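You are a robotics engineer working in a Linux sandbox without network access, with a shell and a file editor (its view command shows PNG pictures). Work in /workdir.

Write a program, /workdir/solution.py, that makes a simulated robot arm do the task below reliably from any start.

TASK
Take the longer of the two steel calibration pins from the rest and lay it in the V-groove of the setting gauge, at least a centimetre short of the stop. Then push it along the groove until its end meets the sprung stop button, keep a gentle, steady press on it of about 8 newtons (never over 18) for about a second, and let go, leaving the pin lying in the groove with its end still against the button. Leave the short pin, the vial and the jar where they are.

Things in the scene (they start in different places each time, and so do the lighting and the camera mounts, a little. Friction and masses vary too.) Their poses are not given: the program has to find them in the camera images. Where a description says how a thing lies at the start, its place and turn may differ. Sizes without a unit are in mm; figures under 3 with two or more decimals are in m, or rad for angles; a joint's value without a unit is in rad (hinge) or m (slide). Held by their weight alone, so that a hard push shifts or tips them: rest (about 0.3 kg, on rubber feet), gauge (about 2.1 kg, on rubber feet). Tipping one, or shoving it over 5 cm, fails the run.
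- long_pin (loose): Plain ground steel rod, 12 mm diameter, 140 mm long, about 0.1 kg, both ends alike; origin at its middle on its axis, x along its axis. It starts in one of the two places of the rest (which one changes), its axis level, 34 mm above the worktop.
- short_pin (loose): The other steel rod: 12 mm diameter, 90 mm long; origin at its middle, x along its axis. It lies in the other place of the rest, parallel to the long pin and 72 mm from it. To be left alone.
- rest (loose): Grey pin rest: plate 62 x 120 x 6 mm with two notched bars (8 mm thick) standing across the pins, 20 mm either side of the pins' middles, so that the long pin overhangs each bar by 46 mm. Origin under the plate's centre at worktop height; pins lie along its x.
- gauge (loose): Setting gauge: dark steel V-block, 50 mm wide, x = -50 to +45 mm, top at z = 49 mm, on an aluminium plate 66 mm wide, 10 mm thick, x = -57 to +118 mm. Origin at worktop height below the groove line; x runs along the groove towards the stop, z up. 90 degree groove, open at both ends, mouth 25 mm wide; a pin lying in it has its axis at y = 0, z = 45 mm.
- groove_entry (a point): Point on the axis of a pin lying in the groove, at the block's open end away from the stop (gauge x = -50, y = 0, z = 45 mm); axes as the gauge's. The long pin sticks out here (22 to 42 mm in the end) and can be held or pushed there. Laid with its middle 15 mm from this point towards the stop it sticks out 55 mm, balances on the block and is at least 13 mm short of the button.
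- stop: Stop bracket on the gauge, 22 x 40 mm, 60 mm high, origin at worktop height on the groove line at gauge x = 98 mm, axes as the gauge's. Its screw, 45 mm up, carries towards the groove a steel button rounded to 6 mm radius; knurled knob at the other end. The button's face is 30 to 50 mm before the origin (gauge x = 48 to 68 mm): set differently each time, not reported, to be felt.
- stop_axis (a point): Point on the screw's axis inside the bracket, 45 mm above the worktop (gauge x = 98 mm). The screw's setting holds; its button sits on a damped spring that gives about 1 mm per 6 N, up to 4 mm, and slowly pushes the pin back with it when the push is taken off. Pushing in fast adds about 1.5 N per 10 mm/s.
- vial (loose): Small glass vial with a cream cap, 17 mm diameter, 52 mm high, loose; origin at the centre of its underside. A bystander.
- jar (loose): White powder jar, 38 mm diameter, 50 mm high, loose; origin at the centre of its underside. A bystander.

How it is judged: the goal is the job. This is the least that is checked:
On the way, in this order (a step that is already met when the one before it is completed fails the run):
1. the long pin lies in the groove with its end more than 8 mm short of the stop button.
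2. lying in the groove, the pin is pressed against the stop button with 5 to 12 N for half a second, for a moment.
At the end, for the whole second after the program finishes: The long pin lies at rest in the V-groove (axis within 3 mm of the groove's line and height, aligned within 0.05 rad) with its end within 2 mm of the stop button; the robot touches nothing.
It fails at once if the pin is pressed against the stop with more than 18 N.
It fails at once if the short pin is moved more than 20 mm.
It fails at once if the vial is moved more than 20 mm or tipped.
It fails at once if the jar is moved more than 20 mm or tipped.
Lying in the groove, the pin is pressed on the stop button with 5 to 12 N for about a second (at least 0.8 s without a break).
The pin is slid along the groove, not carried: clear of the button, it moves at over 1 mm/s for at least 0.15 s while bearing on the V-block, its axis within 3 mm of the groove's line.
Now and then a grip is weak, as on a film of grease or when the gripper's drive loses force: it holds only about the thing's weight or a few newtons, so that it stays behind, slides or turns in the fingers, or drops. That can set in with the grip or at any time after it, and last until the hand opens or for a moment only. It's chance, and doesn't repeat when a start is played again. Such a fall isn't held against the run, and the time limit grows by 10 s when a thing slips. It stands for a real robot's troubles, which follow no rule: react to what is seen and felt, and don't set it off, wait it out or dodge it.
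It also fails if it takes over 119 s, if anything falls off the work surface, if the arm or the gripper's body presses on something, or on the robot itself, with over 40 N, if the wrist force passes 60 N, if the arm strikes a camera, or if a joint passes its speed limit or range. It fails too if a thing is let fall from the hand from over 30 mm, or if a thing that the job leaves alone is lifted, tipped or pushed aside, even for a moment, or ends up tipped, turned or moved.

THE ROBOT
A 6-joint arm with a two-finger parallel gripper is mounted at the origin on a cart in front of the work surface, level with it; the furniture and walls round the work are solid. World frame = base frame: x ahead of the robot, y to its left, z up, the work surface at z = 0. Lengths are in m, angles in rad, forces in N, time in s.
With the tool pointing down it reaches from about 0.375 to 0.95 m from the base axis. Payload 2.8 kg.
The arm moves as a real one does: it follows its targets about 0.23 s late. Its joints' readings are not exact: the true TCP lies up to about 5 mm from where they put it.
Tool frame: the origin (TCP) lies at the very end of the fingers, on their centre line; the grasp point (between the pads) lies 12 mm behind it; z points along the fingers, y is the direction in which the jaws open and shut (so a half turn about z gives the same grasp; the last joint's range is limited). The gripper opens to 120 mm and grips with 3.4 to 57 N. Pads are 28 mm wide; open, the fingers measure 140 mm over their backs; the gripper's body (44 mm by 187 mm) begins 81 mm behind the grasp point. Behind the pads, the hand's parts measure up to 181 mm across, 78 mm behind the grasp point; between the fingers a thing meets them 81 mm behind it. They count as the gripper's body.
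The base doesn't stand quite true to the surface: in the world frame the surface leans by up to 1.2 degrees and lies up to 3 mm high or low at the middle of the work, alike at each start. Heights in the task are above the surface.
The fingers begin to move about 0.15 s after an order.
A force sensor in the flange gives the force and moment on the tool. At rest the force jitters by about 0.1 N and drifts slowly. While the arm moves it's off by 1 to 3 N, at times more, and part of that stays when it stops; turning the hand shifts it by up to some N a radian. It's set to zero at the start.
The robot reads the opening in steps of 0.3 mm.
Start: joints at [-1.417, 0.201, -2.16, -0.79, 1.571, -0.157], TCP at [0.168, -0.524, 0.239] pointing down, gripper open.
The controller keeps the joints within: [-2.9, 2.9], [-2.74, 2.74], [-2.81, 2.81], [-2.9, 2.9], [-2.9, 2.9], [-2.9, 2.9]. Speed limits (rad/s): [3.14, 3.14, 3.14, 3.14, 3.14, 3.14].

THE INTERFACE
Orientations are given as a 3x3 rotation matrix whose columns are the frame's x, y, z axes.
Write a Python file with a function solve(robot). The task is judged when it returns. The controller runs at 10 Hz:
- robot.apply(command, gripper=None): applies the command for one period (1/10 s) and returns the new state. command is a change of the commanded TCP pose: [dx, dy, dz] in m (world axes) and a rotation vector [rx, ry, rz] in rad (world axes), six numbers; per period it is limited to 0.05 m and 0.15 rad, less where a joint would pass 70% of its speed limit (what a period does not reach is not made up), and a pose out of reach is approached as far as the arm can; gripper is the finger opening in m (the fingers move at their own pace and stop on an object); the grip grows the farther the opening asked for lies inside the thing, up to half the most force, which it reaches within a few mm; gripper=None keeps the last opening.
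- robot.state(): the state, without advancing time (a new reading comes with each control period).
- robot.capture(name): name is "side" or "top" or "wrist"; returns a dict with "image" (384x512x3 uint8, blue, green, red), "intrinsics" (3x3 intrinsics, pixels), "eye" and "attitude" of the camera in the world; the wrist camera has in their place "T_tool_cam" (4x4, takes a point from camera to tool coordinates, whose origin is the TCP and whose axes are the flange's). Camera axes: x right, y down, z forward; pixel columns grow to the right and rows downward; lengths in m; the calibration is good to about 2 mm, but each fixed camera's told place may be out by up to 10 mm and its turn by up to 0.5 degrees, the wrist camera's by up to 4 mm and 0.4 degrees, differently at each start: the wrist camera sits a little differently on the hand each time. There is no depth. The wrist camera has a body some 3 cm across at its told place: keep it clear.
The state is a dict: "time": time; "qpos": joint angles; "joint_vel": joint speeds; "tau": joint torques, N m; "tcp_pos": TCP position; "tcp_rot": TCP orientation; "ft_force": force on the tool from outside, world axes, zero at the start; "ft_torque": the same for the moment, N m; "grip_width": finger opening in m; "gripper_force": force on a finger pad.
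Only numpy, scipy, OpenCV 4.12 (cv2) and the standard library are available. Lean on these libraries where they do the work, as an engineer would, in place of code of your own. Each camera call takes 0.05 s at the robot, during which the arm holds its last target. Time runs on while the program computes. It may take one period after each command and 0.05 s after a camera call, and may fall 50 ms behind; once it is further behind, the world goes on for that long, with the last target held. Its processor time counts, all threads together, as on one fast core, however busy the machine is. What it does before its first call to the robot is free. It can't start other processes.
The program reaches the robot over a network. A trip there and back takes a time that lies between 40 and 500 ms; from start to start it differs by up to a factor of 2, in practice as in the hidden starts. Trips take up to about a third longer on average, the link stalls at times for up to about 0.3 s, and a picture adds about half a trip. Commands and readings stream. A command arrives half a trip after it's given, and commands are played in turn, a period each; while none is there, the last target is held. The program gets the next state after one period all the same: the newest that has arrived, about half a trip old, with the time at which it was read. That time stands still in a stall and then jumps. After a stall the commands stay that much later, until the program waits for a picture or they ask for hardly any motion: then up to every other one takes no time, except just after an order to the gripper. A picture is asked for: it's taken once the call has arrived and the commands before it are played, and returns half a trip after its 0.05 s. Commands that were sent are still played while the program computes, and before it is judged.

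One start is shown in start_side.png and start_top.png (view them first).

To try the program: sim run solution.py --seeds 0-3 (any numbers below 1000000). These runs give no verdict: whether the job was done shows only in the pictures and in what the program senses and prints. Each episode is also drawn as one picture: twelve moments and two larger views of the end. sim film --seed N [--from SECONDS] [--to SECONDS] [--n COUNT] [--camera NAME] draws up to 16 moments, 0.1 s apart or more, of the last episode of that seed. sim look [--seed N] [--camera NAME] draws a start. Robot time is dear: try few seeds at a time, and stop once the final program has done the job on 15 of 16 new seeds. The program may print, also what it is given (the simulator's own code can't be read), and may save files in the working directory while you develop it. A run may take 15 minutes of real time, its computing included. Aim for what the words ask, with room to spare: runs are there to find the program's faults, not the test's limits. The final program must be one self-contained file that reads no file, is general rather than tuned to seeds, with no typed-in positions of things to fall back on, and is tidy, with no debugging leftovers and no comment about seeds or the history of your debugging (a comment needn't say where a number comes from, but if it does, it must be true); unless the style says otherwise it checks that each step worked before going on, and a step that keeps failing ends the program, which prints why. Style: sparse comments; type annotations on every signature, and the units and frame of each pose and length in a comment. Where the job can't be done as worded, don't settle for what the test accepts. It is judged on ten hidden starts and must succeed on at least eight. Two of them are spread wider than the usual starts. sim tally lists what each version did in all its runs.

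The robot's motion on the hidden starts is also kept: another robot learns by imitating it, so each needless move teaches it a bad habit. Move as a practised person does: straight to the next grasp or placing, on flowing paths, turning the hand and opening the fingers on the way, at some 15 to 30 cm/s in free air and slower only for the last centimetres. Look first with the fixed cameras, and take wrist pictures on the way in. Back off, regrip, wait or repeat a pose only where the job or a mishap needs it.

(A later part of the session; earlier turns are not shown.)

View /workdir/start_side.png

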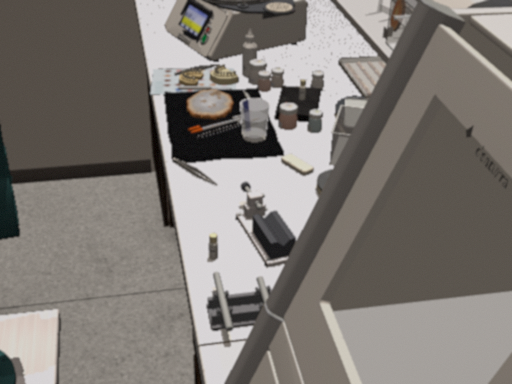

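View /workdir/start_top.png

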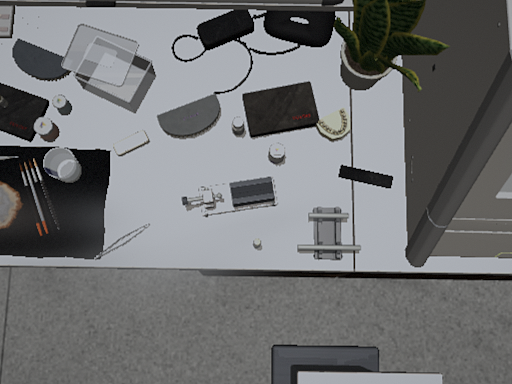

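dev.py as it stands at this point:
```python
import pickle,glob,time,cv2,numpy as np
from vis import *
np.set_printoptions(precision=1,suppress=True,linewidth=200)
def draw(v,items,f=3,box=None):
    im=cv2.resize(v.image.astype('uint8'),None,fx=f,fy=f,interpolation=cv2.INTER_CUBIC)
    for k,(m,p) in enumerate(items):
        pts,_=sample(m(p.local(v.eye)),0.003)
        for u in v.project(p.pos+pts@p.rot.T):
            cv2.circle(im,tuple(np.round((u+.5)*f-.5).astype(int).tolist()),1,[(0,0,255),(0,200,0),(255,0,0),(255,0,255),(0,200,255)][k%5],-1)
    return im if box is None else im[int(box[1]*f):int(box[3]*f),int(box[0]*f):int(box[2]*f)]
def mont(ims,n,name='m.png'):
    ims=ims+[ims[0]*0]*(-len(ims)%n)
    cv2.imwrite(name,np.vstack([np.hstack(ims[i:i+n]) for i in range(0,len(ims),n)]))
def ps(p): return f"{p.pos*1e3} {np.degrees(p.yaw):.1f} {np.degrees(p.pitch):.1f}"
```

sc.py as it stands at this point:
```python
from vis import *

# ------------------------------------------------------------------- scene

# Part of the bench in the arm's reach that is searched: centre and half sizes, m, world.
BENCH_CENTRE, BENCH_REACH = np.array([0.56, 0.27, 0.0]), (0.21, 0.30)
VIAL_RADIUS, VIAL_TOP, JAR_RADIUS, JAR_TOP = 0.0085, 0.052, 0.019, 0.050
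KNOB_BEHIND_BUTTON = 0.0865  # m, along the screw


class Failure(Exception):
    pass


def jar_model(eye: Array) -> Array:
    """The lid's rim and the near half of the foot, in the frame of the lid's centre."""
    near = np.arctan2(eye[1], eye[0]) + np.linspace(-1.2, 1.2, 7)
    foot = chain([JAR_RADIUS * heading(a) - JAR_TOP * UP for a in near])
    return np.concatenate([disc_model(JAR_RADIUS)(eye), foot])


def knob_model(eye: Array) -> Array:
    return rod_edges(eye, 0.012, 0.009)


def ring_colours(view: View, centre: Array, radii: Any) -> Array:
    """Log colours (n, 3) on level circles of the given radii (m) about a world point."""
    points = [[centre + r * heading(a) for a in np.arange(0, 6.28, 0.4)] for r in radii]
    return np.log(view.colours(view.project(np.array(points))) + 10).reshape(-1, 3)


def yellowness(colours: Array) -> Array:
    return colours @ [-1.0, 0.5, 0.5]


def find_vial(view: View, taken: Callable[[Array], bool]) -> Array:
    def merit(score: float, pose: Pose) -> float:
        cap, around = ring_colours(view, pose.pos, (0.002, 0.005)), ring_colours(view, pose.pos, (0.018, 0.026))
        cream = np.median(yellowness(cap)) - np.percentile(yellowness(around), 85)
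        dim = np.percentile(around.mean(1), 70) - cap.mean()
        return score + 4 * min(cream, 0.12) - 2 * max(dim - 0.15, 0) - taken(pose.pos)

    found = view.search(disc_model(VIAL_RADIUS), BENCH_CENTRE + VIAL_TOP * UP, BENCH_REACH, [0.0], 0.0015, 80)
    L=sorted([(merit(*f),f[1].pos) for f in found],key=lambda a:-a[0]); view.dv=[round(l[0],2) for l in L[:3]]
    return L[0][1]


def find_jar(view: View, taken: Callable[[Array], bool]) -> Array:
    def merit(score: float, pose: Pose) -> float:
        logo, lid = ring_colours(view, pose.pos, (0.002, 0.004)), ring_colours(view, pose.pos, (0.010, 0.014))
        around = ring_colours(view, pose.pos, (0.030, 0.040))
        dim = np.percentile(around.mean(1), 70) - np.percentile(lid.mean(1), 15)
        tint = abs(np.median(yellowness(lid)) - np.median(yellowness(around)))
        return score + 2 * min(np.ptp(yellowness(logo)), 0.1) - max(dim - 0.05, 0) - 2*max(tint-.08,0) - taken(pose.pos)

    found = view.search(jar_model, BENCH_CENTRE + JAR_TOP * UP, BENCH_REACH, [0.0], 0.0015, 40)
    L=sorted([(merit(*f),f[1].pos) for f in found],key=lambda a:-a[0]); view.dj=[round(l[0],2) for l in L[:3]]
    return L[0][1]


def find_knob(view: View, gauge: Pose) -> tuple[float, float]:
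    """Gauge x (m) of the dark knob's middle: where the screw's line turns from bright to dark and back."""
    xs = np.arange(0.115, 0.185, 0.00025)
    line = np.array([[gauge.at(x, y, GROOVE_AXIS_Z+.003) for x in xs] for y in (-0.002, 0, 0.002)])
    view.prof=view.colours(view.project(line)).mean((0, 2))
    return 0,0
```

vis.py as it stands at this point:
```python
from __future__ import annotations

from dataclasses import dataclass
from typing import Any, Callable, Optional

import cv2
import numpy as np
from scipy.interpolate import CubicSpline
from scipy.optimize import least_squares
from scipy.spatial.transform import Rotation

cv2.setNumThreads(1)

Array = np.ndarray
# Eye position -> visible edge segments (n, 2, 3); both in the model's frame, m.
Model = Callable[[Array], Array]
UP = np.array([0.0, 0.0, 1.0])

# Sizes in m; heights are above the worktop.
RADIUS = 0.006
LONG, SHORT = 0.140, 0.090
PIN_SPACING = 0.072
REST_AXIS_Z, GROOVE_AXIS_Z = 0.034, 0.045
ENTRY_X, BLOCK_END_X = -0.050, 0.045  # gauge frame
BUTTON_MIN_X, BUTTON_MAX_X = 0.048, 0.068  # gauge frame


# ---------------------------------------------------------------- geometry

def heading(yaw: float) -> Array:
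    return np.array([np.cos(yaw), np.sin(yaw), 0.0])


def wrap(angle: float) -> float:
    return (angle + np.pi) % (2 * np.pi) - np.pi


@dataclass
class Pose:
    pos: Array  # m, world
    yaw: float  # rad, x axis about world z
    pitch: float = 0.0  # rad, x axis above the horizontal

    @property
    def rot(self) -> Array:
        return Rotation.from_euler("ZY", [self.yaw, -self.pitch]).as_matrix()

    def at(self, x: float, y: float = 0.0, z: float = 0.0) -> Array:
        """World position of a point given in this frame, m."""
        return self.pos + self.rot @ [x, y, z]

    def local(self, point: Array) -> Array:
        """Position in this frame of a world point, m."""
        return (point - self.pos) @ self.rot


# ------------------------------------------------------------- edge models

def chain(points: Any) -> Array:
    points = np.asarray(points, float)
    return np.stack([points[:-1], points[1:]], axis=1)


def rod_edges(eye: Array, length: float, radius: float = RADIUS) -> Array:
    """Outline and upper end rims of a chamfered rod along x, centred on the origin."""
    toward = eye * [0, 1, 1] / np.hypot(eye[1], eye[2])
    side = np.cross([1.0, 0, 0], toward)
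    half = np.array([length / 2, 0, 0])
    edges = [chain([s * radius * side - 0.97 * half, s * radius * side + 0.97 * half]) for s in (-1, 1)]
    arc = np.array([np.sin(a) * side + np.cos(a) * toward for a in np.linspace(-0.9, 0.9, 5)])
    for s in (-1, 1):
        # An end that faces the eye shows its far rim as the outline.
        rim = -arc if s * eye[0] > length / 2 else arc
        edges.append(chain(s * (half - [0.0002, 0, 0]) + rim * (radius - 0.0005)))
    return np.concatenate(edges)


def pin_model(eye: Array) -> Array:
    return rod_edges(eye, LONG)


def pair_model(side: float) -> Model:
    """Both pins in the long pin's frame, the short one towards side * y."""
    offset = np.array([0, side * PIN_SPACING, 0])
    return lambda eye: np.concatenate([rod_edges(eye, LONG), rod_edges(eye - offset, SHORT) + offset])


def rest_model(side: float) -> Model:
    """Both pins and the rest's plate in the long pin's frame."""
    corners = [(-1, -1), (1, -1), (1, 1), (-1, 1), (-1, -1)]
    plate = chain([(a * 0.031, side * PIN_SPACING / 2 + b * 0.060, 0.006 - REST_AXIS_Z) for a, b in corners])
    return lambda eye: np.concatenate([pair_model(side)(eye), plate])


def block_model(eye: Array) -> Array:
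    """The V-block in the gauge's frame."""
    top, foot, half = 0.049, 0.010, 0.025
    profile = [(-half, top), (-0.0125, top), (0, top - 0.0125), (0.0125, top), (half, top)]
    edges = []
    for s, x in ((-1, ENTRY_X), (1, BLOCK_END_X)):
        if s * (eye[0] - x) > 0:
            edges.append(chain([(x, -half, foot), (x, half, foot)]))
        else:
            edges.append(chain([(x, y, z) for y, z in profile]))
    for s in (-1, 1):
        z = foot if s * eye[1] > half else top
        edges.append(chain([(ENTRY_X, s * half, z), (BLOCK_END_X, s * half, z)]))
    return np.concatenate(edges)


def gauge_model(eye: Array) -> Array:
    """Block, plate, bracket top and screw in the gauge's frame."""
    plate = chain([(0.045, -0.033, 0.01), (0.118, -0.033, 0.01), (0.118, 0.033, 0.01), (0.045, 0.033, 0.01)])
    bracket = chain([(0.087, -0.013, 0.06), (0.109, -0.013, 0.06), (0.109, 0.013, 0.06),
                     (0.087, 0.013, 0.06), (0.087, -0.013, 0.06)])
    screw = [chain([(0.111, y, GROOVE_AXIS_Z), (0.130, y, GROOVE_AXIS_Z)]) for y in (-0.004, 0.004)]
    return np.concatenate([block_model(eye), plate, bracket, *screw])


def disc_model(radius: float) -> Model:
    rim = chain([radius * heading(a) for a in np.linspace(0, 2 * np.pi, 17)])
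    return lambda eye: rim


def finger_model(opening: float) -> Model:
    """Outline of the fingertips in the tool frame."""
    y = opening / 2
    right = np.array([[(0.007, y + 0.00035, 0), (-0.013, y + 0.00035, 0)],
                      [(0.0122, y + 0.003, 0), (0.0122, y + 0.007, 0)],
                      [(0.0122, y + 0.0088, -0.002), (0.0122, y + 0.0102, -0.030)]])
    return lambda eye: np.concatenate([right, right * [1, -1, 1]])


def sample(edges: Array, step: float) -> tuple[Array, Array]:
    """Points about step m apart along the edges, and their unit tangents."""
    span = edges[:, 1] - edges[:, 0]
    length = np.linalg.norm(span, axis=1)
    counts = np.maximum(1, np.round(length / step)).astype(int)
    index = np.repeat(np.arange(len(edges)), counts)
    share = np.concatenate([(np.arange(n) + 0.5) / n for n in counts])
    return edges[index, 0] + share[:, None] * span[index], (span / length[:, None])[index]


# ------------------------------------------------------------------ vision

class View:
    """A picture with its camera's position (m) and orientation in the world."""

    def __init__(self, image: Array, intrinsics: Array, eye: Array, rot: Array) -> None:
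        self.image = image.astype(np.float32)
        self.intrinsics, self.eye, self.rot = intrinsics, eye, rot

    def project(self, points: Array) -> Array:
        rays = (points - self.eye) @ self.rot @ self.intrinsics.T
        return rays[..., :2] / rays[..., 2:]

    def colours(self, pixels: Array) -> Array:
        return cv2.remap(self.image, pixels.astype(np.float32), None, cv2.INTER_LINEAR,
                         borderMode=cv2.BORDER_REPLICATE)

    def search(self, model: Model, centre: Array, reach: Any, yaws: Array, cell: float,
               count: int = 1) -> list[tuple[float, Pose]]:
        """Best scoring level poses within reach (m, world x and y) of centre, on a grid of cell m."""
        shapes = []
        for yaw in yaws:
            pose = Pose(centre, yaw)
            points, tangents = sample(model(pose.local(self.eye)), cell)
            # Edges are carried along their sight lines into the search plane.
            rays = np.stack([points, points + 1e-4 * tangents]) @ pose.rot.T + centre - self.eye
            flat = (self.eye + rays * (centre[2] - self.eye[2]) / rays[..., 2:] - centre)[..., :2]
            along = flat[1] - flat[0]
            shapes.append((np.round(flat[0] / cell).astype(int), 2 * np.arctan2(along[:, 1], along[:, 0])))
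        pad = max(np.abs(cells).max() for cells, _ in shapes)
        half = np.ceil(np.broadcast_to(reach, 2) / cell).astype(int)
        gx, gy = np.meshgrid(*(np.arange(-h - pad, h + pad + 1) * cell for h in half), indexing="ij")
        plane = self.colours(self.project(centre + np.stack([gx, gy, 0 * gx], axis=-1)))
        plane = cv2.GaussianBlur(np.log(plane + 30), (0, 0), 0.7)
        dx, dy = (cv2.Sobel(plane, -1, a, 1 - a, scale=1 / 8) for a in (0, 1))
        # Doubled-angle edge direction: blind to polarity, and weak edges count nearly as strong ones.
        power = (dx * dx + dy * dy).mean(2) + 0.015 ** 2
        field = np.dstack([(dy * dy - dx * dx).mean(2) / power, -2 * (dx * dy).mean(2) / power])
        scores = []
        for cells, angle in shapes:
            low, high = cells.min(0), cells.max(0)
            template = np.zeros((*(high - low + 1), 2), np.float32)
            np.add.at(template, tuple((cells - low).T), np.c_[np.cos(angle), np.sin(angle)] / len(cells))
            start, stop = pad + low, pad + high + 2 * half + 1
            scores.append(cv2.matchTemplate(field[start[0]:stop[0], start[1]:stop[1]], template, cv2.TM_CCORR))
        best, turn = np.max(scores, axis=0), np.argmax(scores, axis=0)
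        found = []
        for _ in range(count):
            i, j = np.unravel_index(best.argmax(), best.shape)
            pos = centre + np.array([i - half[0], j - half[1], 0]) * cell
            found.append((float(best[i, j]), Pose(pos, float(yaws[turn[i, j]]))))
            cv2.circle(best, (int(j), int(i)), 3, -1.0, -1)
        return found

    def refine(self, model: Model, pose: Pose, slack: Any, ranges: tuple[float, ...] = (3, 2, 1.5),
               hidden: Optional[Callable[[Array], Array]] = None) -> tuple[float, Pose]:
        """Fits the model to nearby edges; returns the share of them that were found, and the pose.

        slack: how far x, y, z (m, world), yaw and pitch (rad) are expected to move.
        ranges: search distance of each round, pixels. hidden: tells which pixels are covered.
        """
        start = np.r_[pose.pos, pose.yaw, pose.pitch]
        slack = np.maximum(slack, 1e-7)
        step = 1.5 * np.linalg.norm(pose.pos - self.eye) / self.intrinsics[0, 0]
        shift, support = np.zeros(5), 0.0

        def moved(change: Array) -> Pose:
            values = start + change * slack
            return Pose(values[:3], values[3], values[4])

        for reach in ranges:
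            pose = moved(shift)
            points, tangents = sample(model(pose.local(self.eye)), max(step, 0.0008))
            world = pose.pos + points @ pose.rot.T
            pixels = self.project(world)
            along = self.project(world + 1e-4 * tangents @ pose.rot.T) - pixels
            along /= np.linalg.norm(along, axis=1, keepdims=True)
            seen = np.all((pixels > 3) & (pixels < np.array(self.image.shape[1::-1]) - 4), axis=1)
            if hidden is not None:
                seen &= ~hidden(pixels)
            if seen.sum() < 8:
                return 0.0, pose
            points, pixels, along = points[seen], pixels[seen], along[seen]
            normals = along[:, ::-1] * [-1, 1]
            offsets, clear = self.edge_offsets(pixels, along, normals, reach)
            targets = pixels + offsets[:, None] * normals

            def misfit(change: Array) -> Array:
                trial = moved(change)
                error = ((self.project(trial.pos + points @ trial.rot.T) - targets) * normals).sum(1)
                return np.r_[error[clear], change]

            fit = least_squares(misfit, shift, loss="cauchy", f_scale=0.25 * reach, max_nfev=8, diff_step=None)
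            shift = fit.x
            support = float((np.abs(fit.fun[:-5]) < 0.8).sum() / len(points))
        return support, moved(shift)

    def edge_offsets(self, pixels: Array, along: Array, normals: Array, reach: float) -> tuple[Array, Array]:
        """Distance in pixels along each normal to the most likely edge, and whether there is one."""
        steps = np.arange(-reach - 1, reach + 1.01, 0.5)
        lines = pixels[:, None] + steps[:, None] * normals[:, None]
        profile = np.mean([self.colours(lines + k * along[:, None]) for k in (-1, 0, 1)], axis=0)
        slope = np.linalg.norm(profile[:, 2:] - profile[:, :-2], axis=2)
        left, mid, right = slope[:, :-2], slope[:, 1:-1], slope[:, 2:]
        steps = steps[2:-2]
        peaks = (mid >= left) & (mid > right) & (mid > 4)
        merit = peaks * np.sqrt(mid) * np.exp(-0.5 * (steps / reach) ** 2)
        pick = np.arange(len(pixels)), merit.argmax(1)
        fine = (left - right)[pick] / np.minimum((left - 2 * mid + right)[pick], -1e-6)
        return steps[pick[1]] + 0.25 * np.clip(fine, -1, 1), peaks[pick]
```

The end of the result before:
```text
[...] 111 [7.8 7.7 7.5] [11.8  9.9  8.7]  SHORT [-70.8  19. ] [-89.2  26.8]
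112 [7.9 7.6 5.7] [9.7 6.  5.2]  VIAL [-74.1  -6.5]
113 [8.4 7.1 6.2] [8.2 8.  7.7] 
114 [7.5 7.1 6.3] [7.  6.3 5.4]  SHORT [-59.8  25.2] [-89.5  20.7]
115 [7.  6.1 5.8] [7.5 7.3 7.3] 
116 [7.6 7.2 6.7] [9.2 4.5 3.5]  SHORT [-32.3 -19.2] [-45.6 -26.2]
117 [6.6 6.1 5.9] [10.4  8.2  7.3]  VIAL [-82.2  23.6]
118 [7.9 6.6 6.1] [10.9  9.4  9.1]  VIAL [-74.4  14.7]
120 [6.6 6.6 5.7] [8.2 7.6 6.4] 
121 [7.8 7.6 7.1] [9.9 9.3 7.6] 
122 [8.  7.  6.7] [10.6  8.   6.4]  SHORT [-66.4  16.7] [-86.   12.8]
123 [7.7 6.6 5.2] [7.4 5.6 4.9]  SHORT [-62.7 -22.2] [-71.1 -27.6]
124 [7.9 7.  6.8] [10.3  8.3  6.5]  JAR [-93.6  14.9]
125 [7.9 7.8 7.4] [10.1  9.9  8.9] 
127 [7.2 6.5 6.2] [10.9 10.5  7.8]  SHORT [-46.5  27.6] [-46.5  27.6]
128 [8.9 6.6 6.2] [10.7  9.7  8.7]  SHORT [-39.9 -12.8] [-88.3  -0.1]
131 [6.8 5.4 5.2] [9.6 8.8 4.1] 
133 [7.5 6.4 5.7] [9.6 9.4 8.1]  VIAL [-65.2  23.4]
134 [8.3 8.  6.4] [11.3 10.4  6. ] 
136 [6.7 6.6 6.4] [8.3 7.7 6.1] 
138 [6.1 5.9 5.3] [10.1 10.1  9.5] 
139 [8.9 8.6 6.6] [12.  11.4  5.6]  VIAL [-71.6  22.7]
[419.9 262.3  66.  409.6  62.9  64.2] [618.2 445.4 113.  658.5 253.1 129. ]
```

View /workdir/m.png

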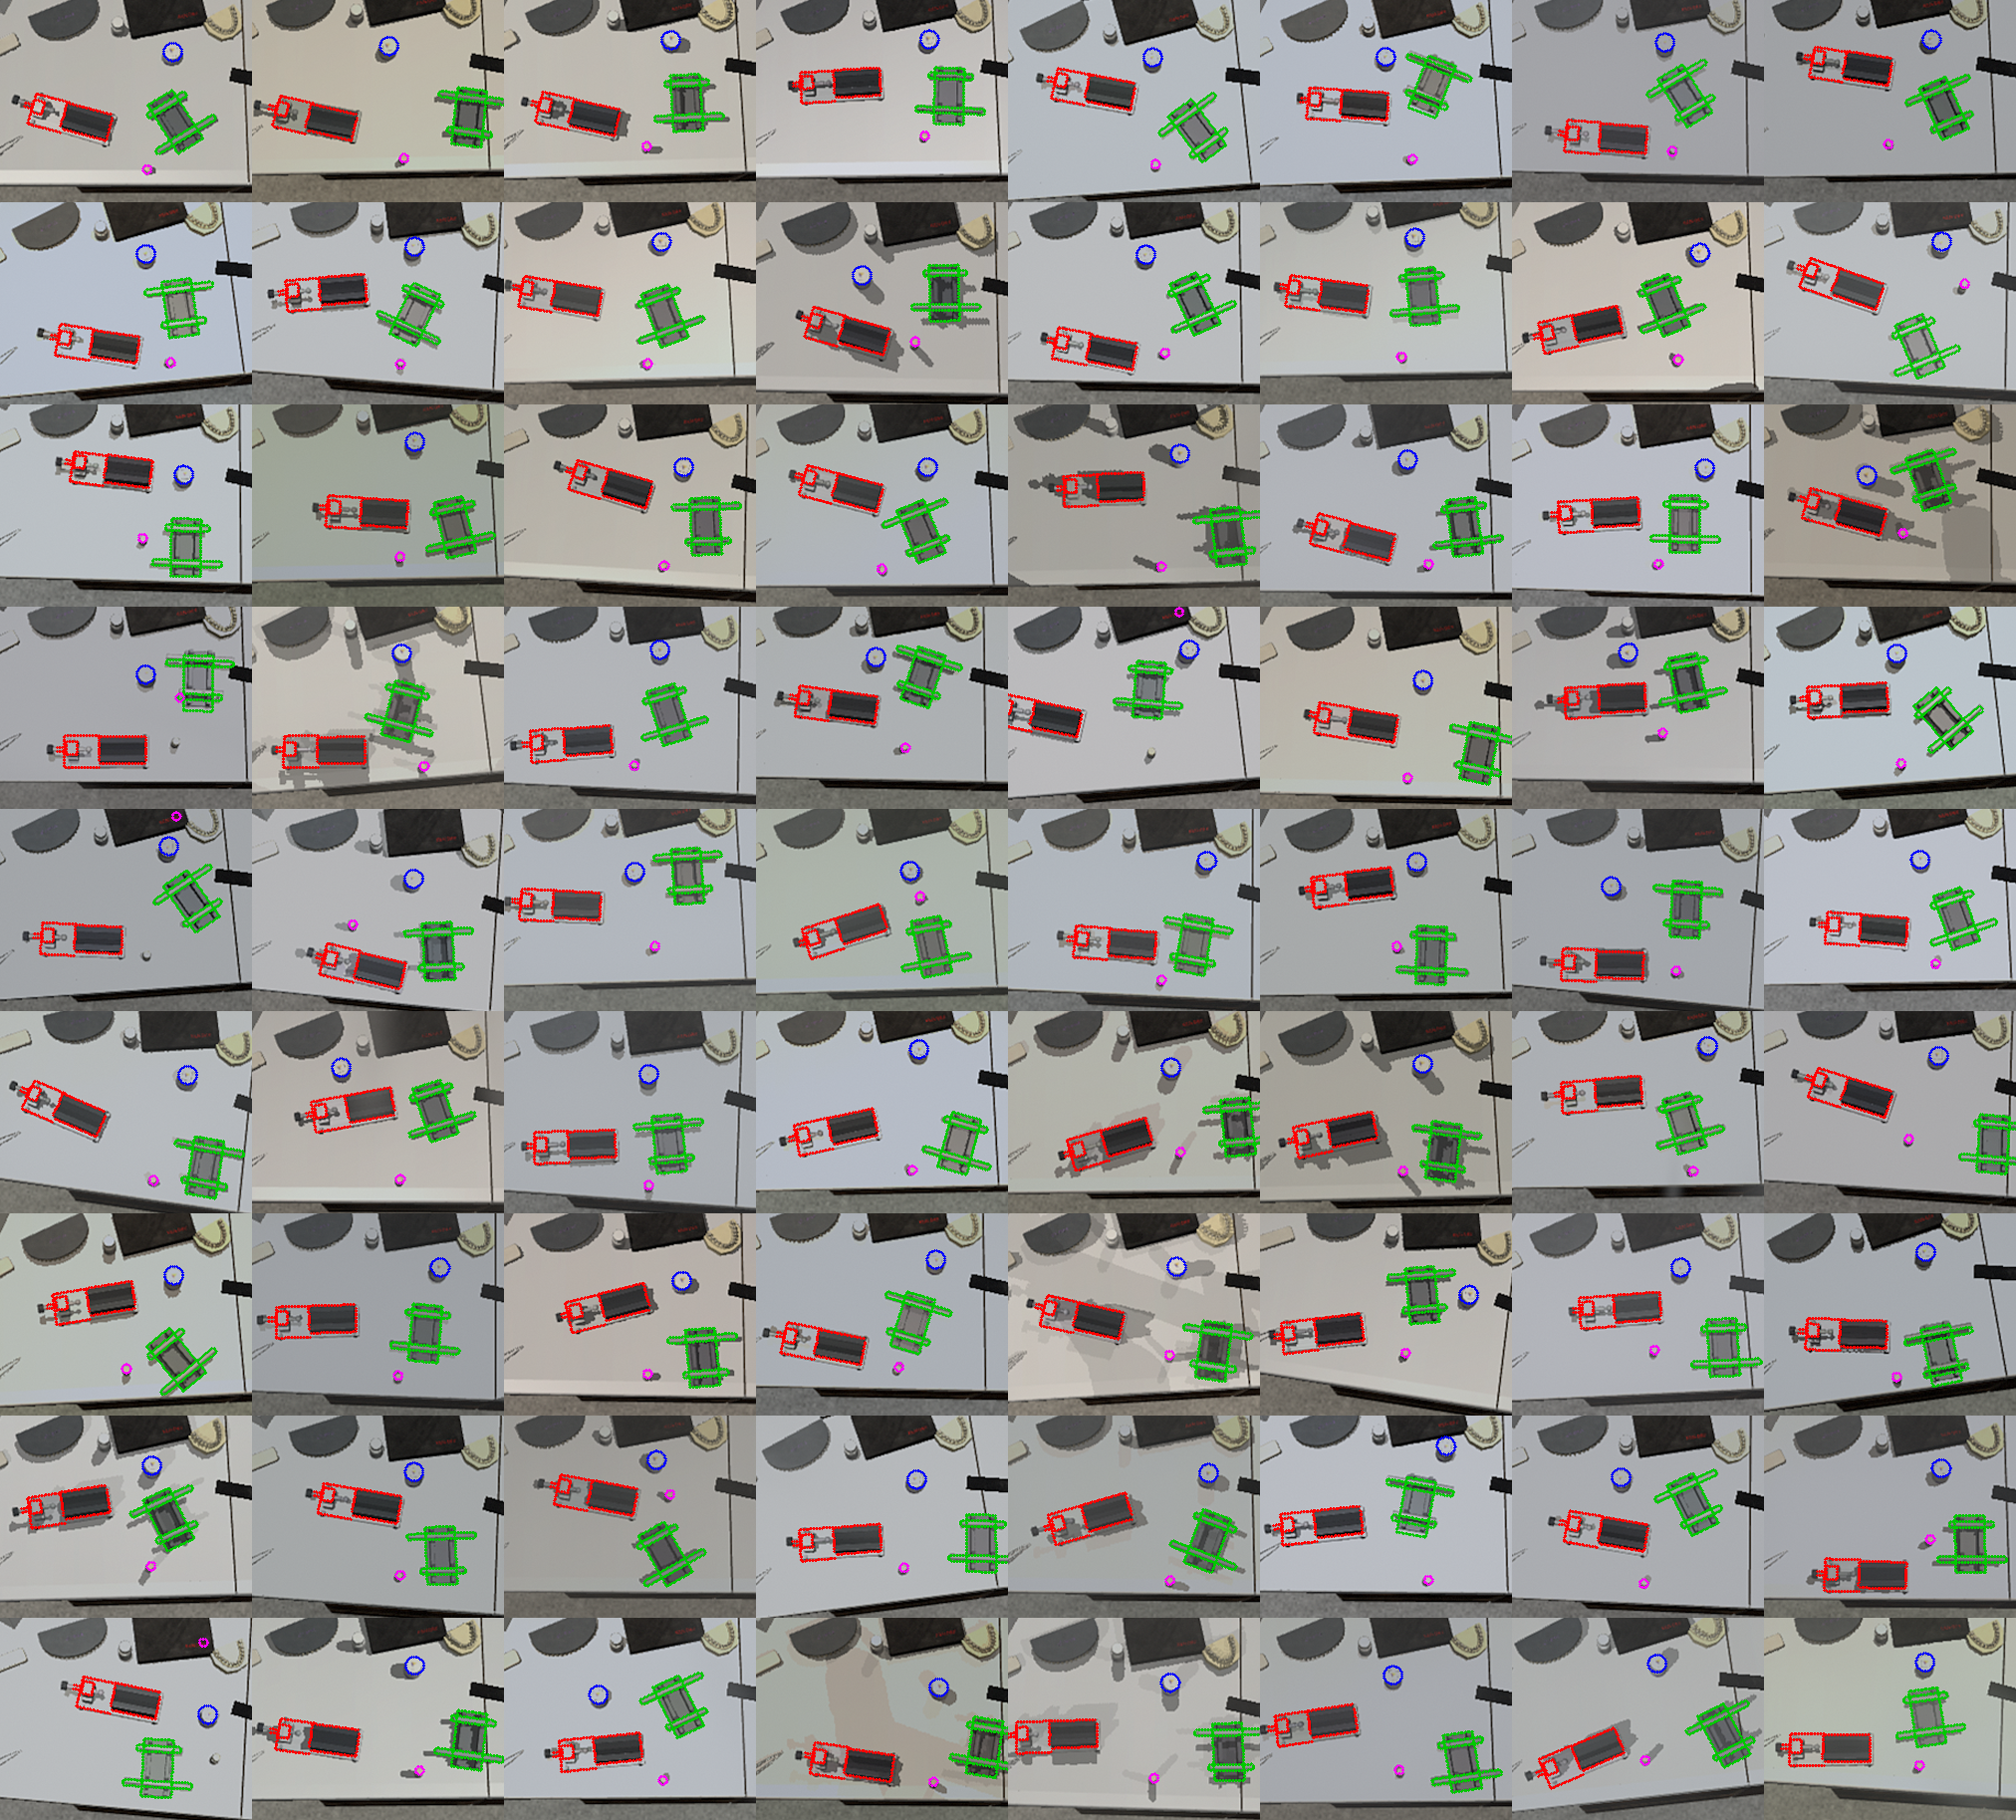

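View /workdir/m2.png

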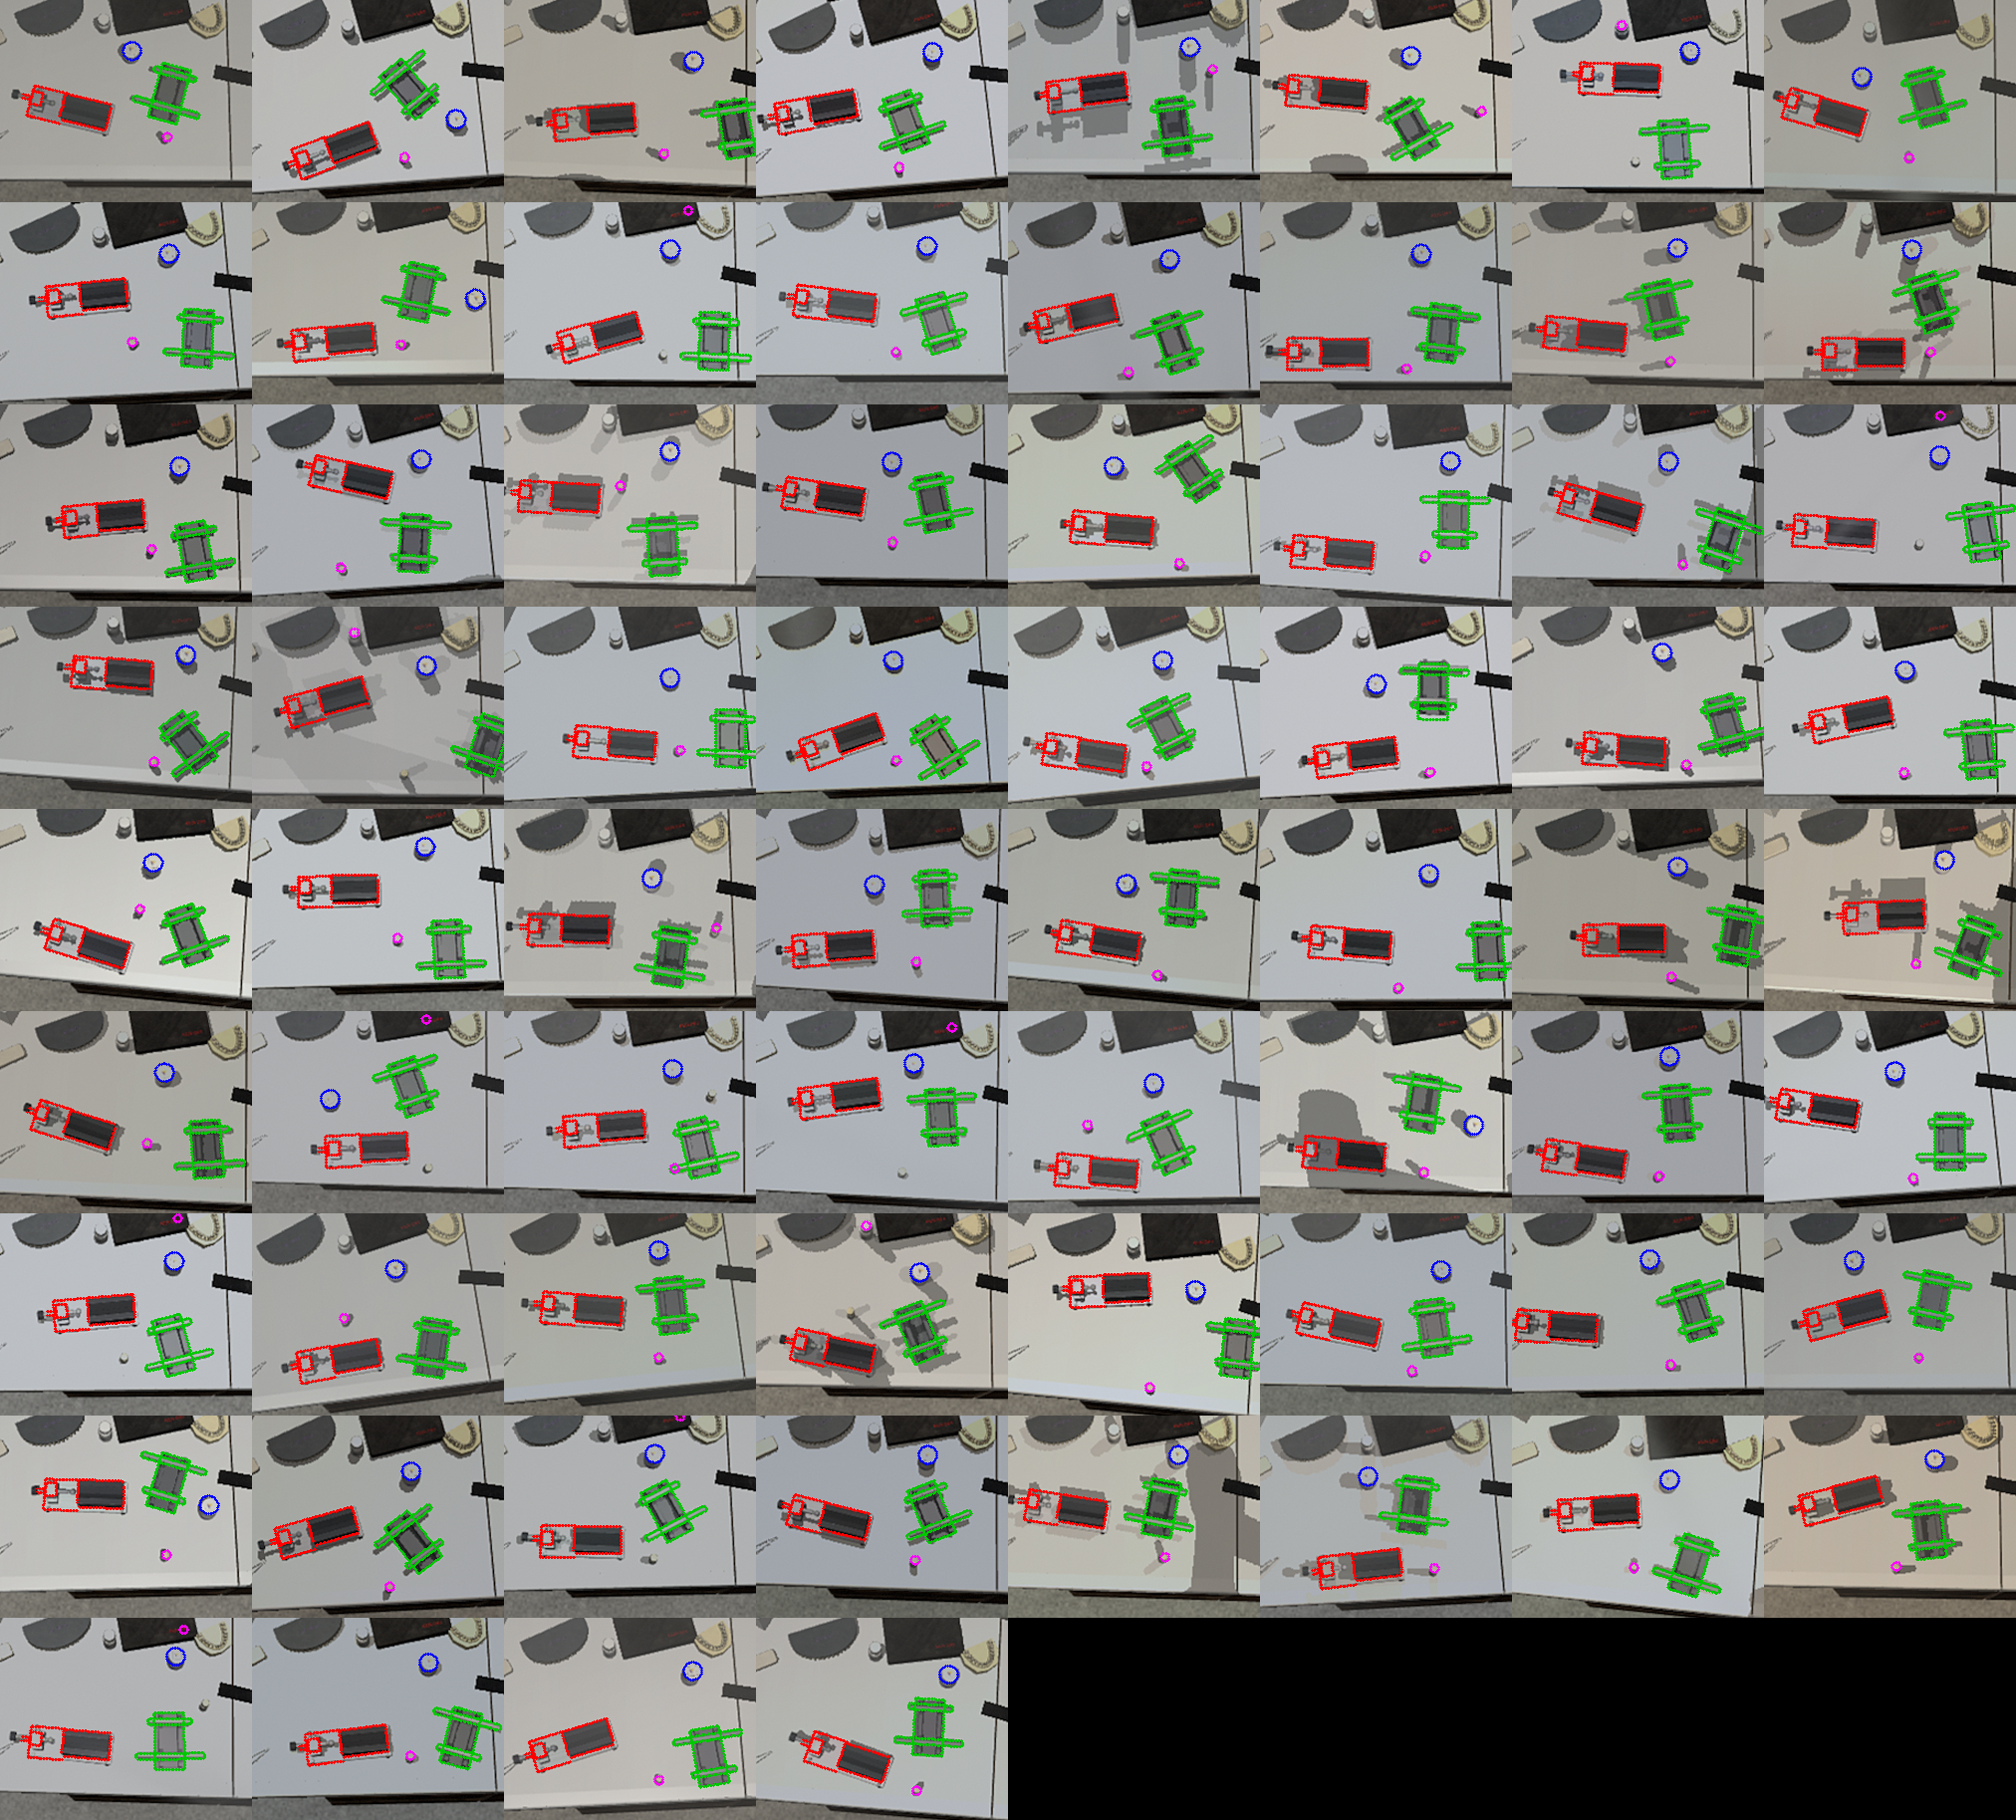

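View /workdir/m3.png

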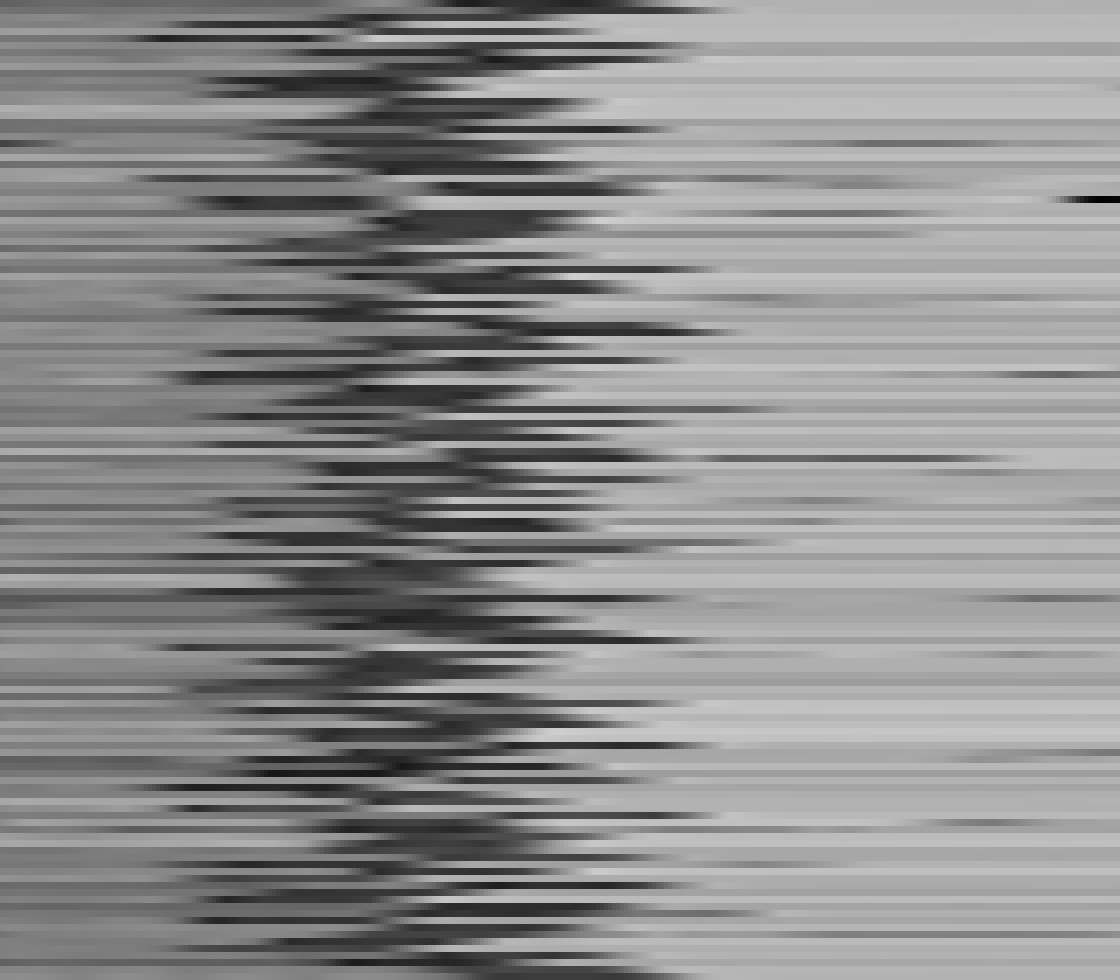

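```bash
cd /workdir; cat > sc.py <<'E'
from vis import *

# ------------------------------------------------------------------- scene

# Part of the bench that is searched: centre and half sizes, m, world.
BENCH_CENTRE, BENCH_REACH = np.array([0.56, 0.27, 0.0]), (0.21, 0.30)
VIAL_RADIUS, VIAL_TOP, JAR_RADIUS, JAR_TOP = 0.0085, 0.052, 0.019, 0.050
KNOB_RADIUS, KNOB_BEHIND_BUTTON = 0.009, 0.082  # m; from the button's face to the knob's middle


class Failure(Exception):
    pass


def can_model(radius: float, height: float) -> Model:
    """The lid's rim and the near side of the foot, in the frame of the lid's centre."""
    def model(eye: Array) -> Array:
        near = np.arctan2(eye[1], eye[0]) + np.linspace(-1.2, 1.2, 7)
        foot = chain([radius * heading(a) - height * UP for a in near])
        return np.concatenate([disc_model(radius)(eye), foot])
    return model


def ring_colours(view: View, centre: Array, radii: Any) -> Array:
    """Log colours (n, 3) on level circles of the given radii (m) about a world point."""
    angles = np.arange(0, 2 * np.pi, 0.4)
    circle = np.c_[np.cos(angles), np.sin(angles), 0 * angles]
    return np.log(view.colours(view.project(centre + np.multiply.outer(radii, circle))) + 10).reshape(-1, 3)


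def yellowness(colours: Array) -> Array:
    return colours @ [-1.0, 0.5, 0.5]


def find_vial(view: View, taken: Callable[[Array], bool]) -> Array:
    """World position (m) of the cream cap."""
    bench = np.percentile(ring_colours(view, BENCH_CENTRE, (0.05, 0.1, 0.15)).mean(1), 70)
    def merit(found: tuple[float, Pose]) -> float:
        score, pose = found
        cap, around = ring_colours(view, pose.pos, (0.002, 0.005)), ring_colours(view, pose.pos, (0.018, 0.026))
        cream = np.median(yellowness(cap)) - np.percentile(yellowness(around), 80)
        dim = bench - np.percentile(cap.mean(1), 20)
        clutter = bench - np.percentile(around.mean(1), 70)
        return score + 6 * min(cream, 0.12) - 1.5*max(dim - 0.3, 0) - max(clutter - 0.4, 0) - taken(pose.pos)

    found = view.search(disc_model(VIAL_RADIUS), BENCH_CENTRE + VIAL_TOP * UP, BENCH_REACH, [0.0], 0.0015, 300)
    L=sorted([(merit(f),f[1].pos) for f in found],key=lambda a:-a[0]); view.dv=[round(L[0][0],2),round([l[0] for l in L if np.linalg.norm(l[1]-L[0][1])>.015][0],2)]
    return L[0][1]


def find_jar(view: View, taken: Callable[[Array], bool]) -> Array:
    """World position (m) of the white lid with its coloured mark."""
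    def merit(found: tuple[float, Pose]) -> float:
        score, pose = found
        mark, lid = ring_colours(view, pose.pos, (0.002, 0.004)), ring_colours(view, pose.pos, (0.010, 0.014))
        around = ring_colours(view, pose.pos, (0.030, 0.040))
        dim = np.percentile(around.mean(1), 70) - np.percentile(lid.mean(1), 15)
        tint = abs(np.median(yellowness(lid)) - np.median(yellowness(around)))
        return (score + 2 * min(np.ptp(yellowness(mark)), 0.1) - max(dim - 0.05, 0)
                - 2 * max(tint - 0.08, 0) - taken(pose.pos))

    model = can_model(JAR_RADIUS, JAR_TOP)
    return max(view.search(model, BENCH_CENTRE + JAR_TOP * UP, BENCH_REACH, [0.0], 0.0015, 40), key=merit)[1].pos


def guess_button(view: View, gauge: Pose) -> Optional[float]:
    """Gauge x (m) of the button's face, from the dark knob on the same screw; None if unclear."""
    step = 0.00025
    xs = np.arange(0.112, 0.172, step)
    eye = gauge.local(view.eye)
    line = np.array([[(x, y, GROOVE_AXIS_Z + 0.004) for x in xs] for y in (-0.0015, 0, 0.0015)])
    profile = view.colours(view.project(gauge.pos + line @ gauge.rot.T)).mean((0, 2))
    middle = uniform_filter1d(profile, 40)[40:-40].argmin() + 40
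    slope = gaussian_filter1d(profile, 3, order=1)
    near = middle - 38 + slope[middle - 38:middle - 8].argmin()
    far = middle + 8 + slope[middle + 8:middle + 38].argmax()
    # The far outline is the knob's top rim, which stands above the sampled line.
    lean = (KNOB_RADIUS - 0.004) * max(xs[far] - eye[0], 0) / eye[2]
    view.k=(xs[near]*1e3,(xs[far]-lean-xs[near])*1e3,-slope[near],slope[far])
    return (xs[near] + xs[far] - lean) / 2 - KNOB_BEHIND_BUTTON
E
sed -i 's/^from scipy.optimize/from scipy.ndimage import gaussian_filter1d, uniform_filter1d\nfrom scipy.optimize/' vis.py
cat > t3.py <<'E'
from dev import *
from sc import *
o=pickle.load(open(sorted(glob.glob('d/cap*'))[0],'rb'))['top']
out=pickle.load(open('d/top.pkl','rb'))
ims=[];K=[]
for a in out:
    v=View(cv2.imread(f"L/top_{a['s']}.png"),o['intrinsics'],o['eye'],o['attitude']);g,p,side=a['g'],a['p'],a['side']
    def taken(q):
        a=g.local(q);b=p.local(q)
        return (abs(a[0]-.05)<.115 and abs(a[1])<.035) or (abs(b[0])<.035 and abs(b[1]-side*.036)<.062)
    t=time.time();V=find_vial(v,taken);t=time.time()-t;xb=guess_button(v,g);K.append((xb*1e3,)+v.k)
    if v.dv[0]-v.dv[1]<.25: print(a['s'],v.dv,round(t,2))
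    u=v.project(V).astype(int);im=draw(v,[(disc_model(.0085),Pose(V,0))],3,(u[0]-16,u[1]-16,u[0]+16,u[1]+16));cv2.putText(im,str(a['s']),(0,12),0,.45,(255,0,0));ims.append(im)
mont(ims,14);K=np.array(K);print(np.percentile(K,[0,2,10,50,90,98,100],axis=0));print(K[0]); print([(i,K[i]) for i in np.where(abs(K[:,2]-np.median(K[:,2]))>1.8)[0]])
E
python t3.py
```

View /workdir/m.png

```text
1 [np.float64(1.19), np.float64(1.0)] 0.1
4 [np.float64(0.95), np.float64(0.81)] 0.13
6 [np.float64(0.79), np.float64(0.75)] 0.11
10 [np.float64(1.31), np.float64(1.12)] 0.13
11 [np.float64(1.18), np.float64(1.03)] 0.1
15 [np.float64(0.86), np.float64(0.77)] 0.11
20 [np.float64(1.08), np.float64(0.88)] 0.1
24 [np.float64(0.78), np.float32(0.78)] 0.11
31 [np.float64(1.15), np.float64(1.0)] 0.1
32 [np.float64(0.78), np.float64(0.68)] 0.11
42 [np.float64(0.78), np.float64(0.58)] 0.11
64 [np.float64(0.9), np.float64(0.66)] 0.1
78 [np.float64(0.62), np.float64(0.56)] 0.1
82 [np.float64(0.85), np.float64(0.75)] 0.11
95 [np.float64(0.97), np.float64(0.94)] 0.1
96 [np.float64(1.19), np.float64(0.95)] 0.1
97 [np.float32(1.05), np.float64(0.99)] 0.1
110 [np.float64(1.19), np.float64(1.02)] 0.1
114 [np.float64(0.95), np.float64(0.84)] 0.11
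115 [np.float64(0.88), np.float64(0.73)] 0.11
120 [np.float64(0.88), np.float64(0.69)] 0.1
123 [np.float64(1.06), np.float64(1.04)] 0.11
[[ 47.6 123.5  10.3   1.9   2.2]
 [ 48.8 124.8  10.5   2.4   3.8]
 [ 50.7 126.7  10.9   3.8   5.9]
 [ 59.4 135.5  11.6   6.    7.1]
 [ 66.6 142.8  12.8   8.2   8.2]
 [ 69.5 145.5  14.    9.8   9. ]
 [ 70.1 146.3  15.1  10.5   9.4]]
[ 65.8 142.   11.7   6.9   7.6]
[(np.int64(25), array([ 48.3, 123.5,  13.7,   7.6,   6.1])), (np.int64(60), array([ 66. , 140.5,  14.9,   3. ,   6.5])), (np.int64(85), array([ 66. , 141. ,  14.1,   1.9,   6.3])), (np.int64(123), array([ 50.5, 125. ,  15.1,   3.6,   6.8])), (np.int64(135), array([ 50.7, 125.8,  14. ,   4.1,   6.9]))]
```

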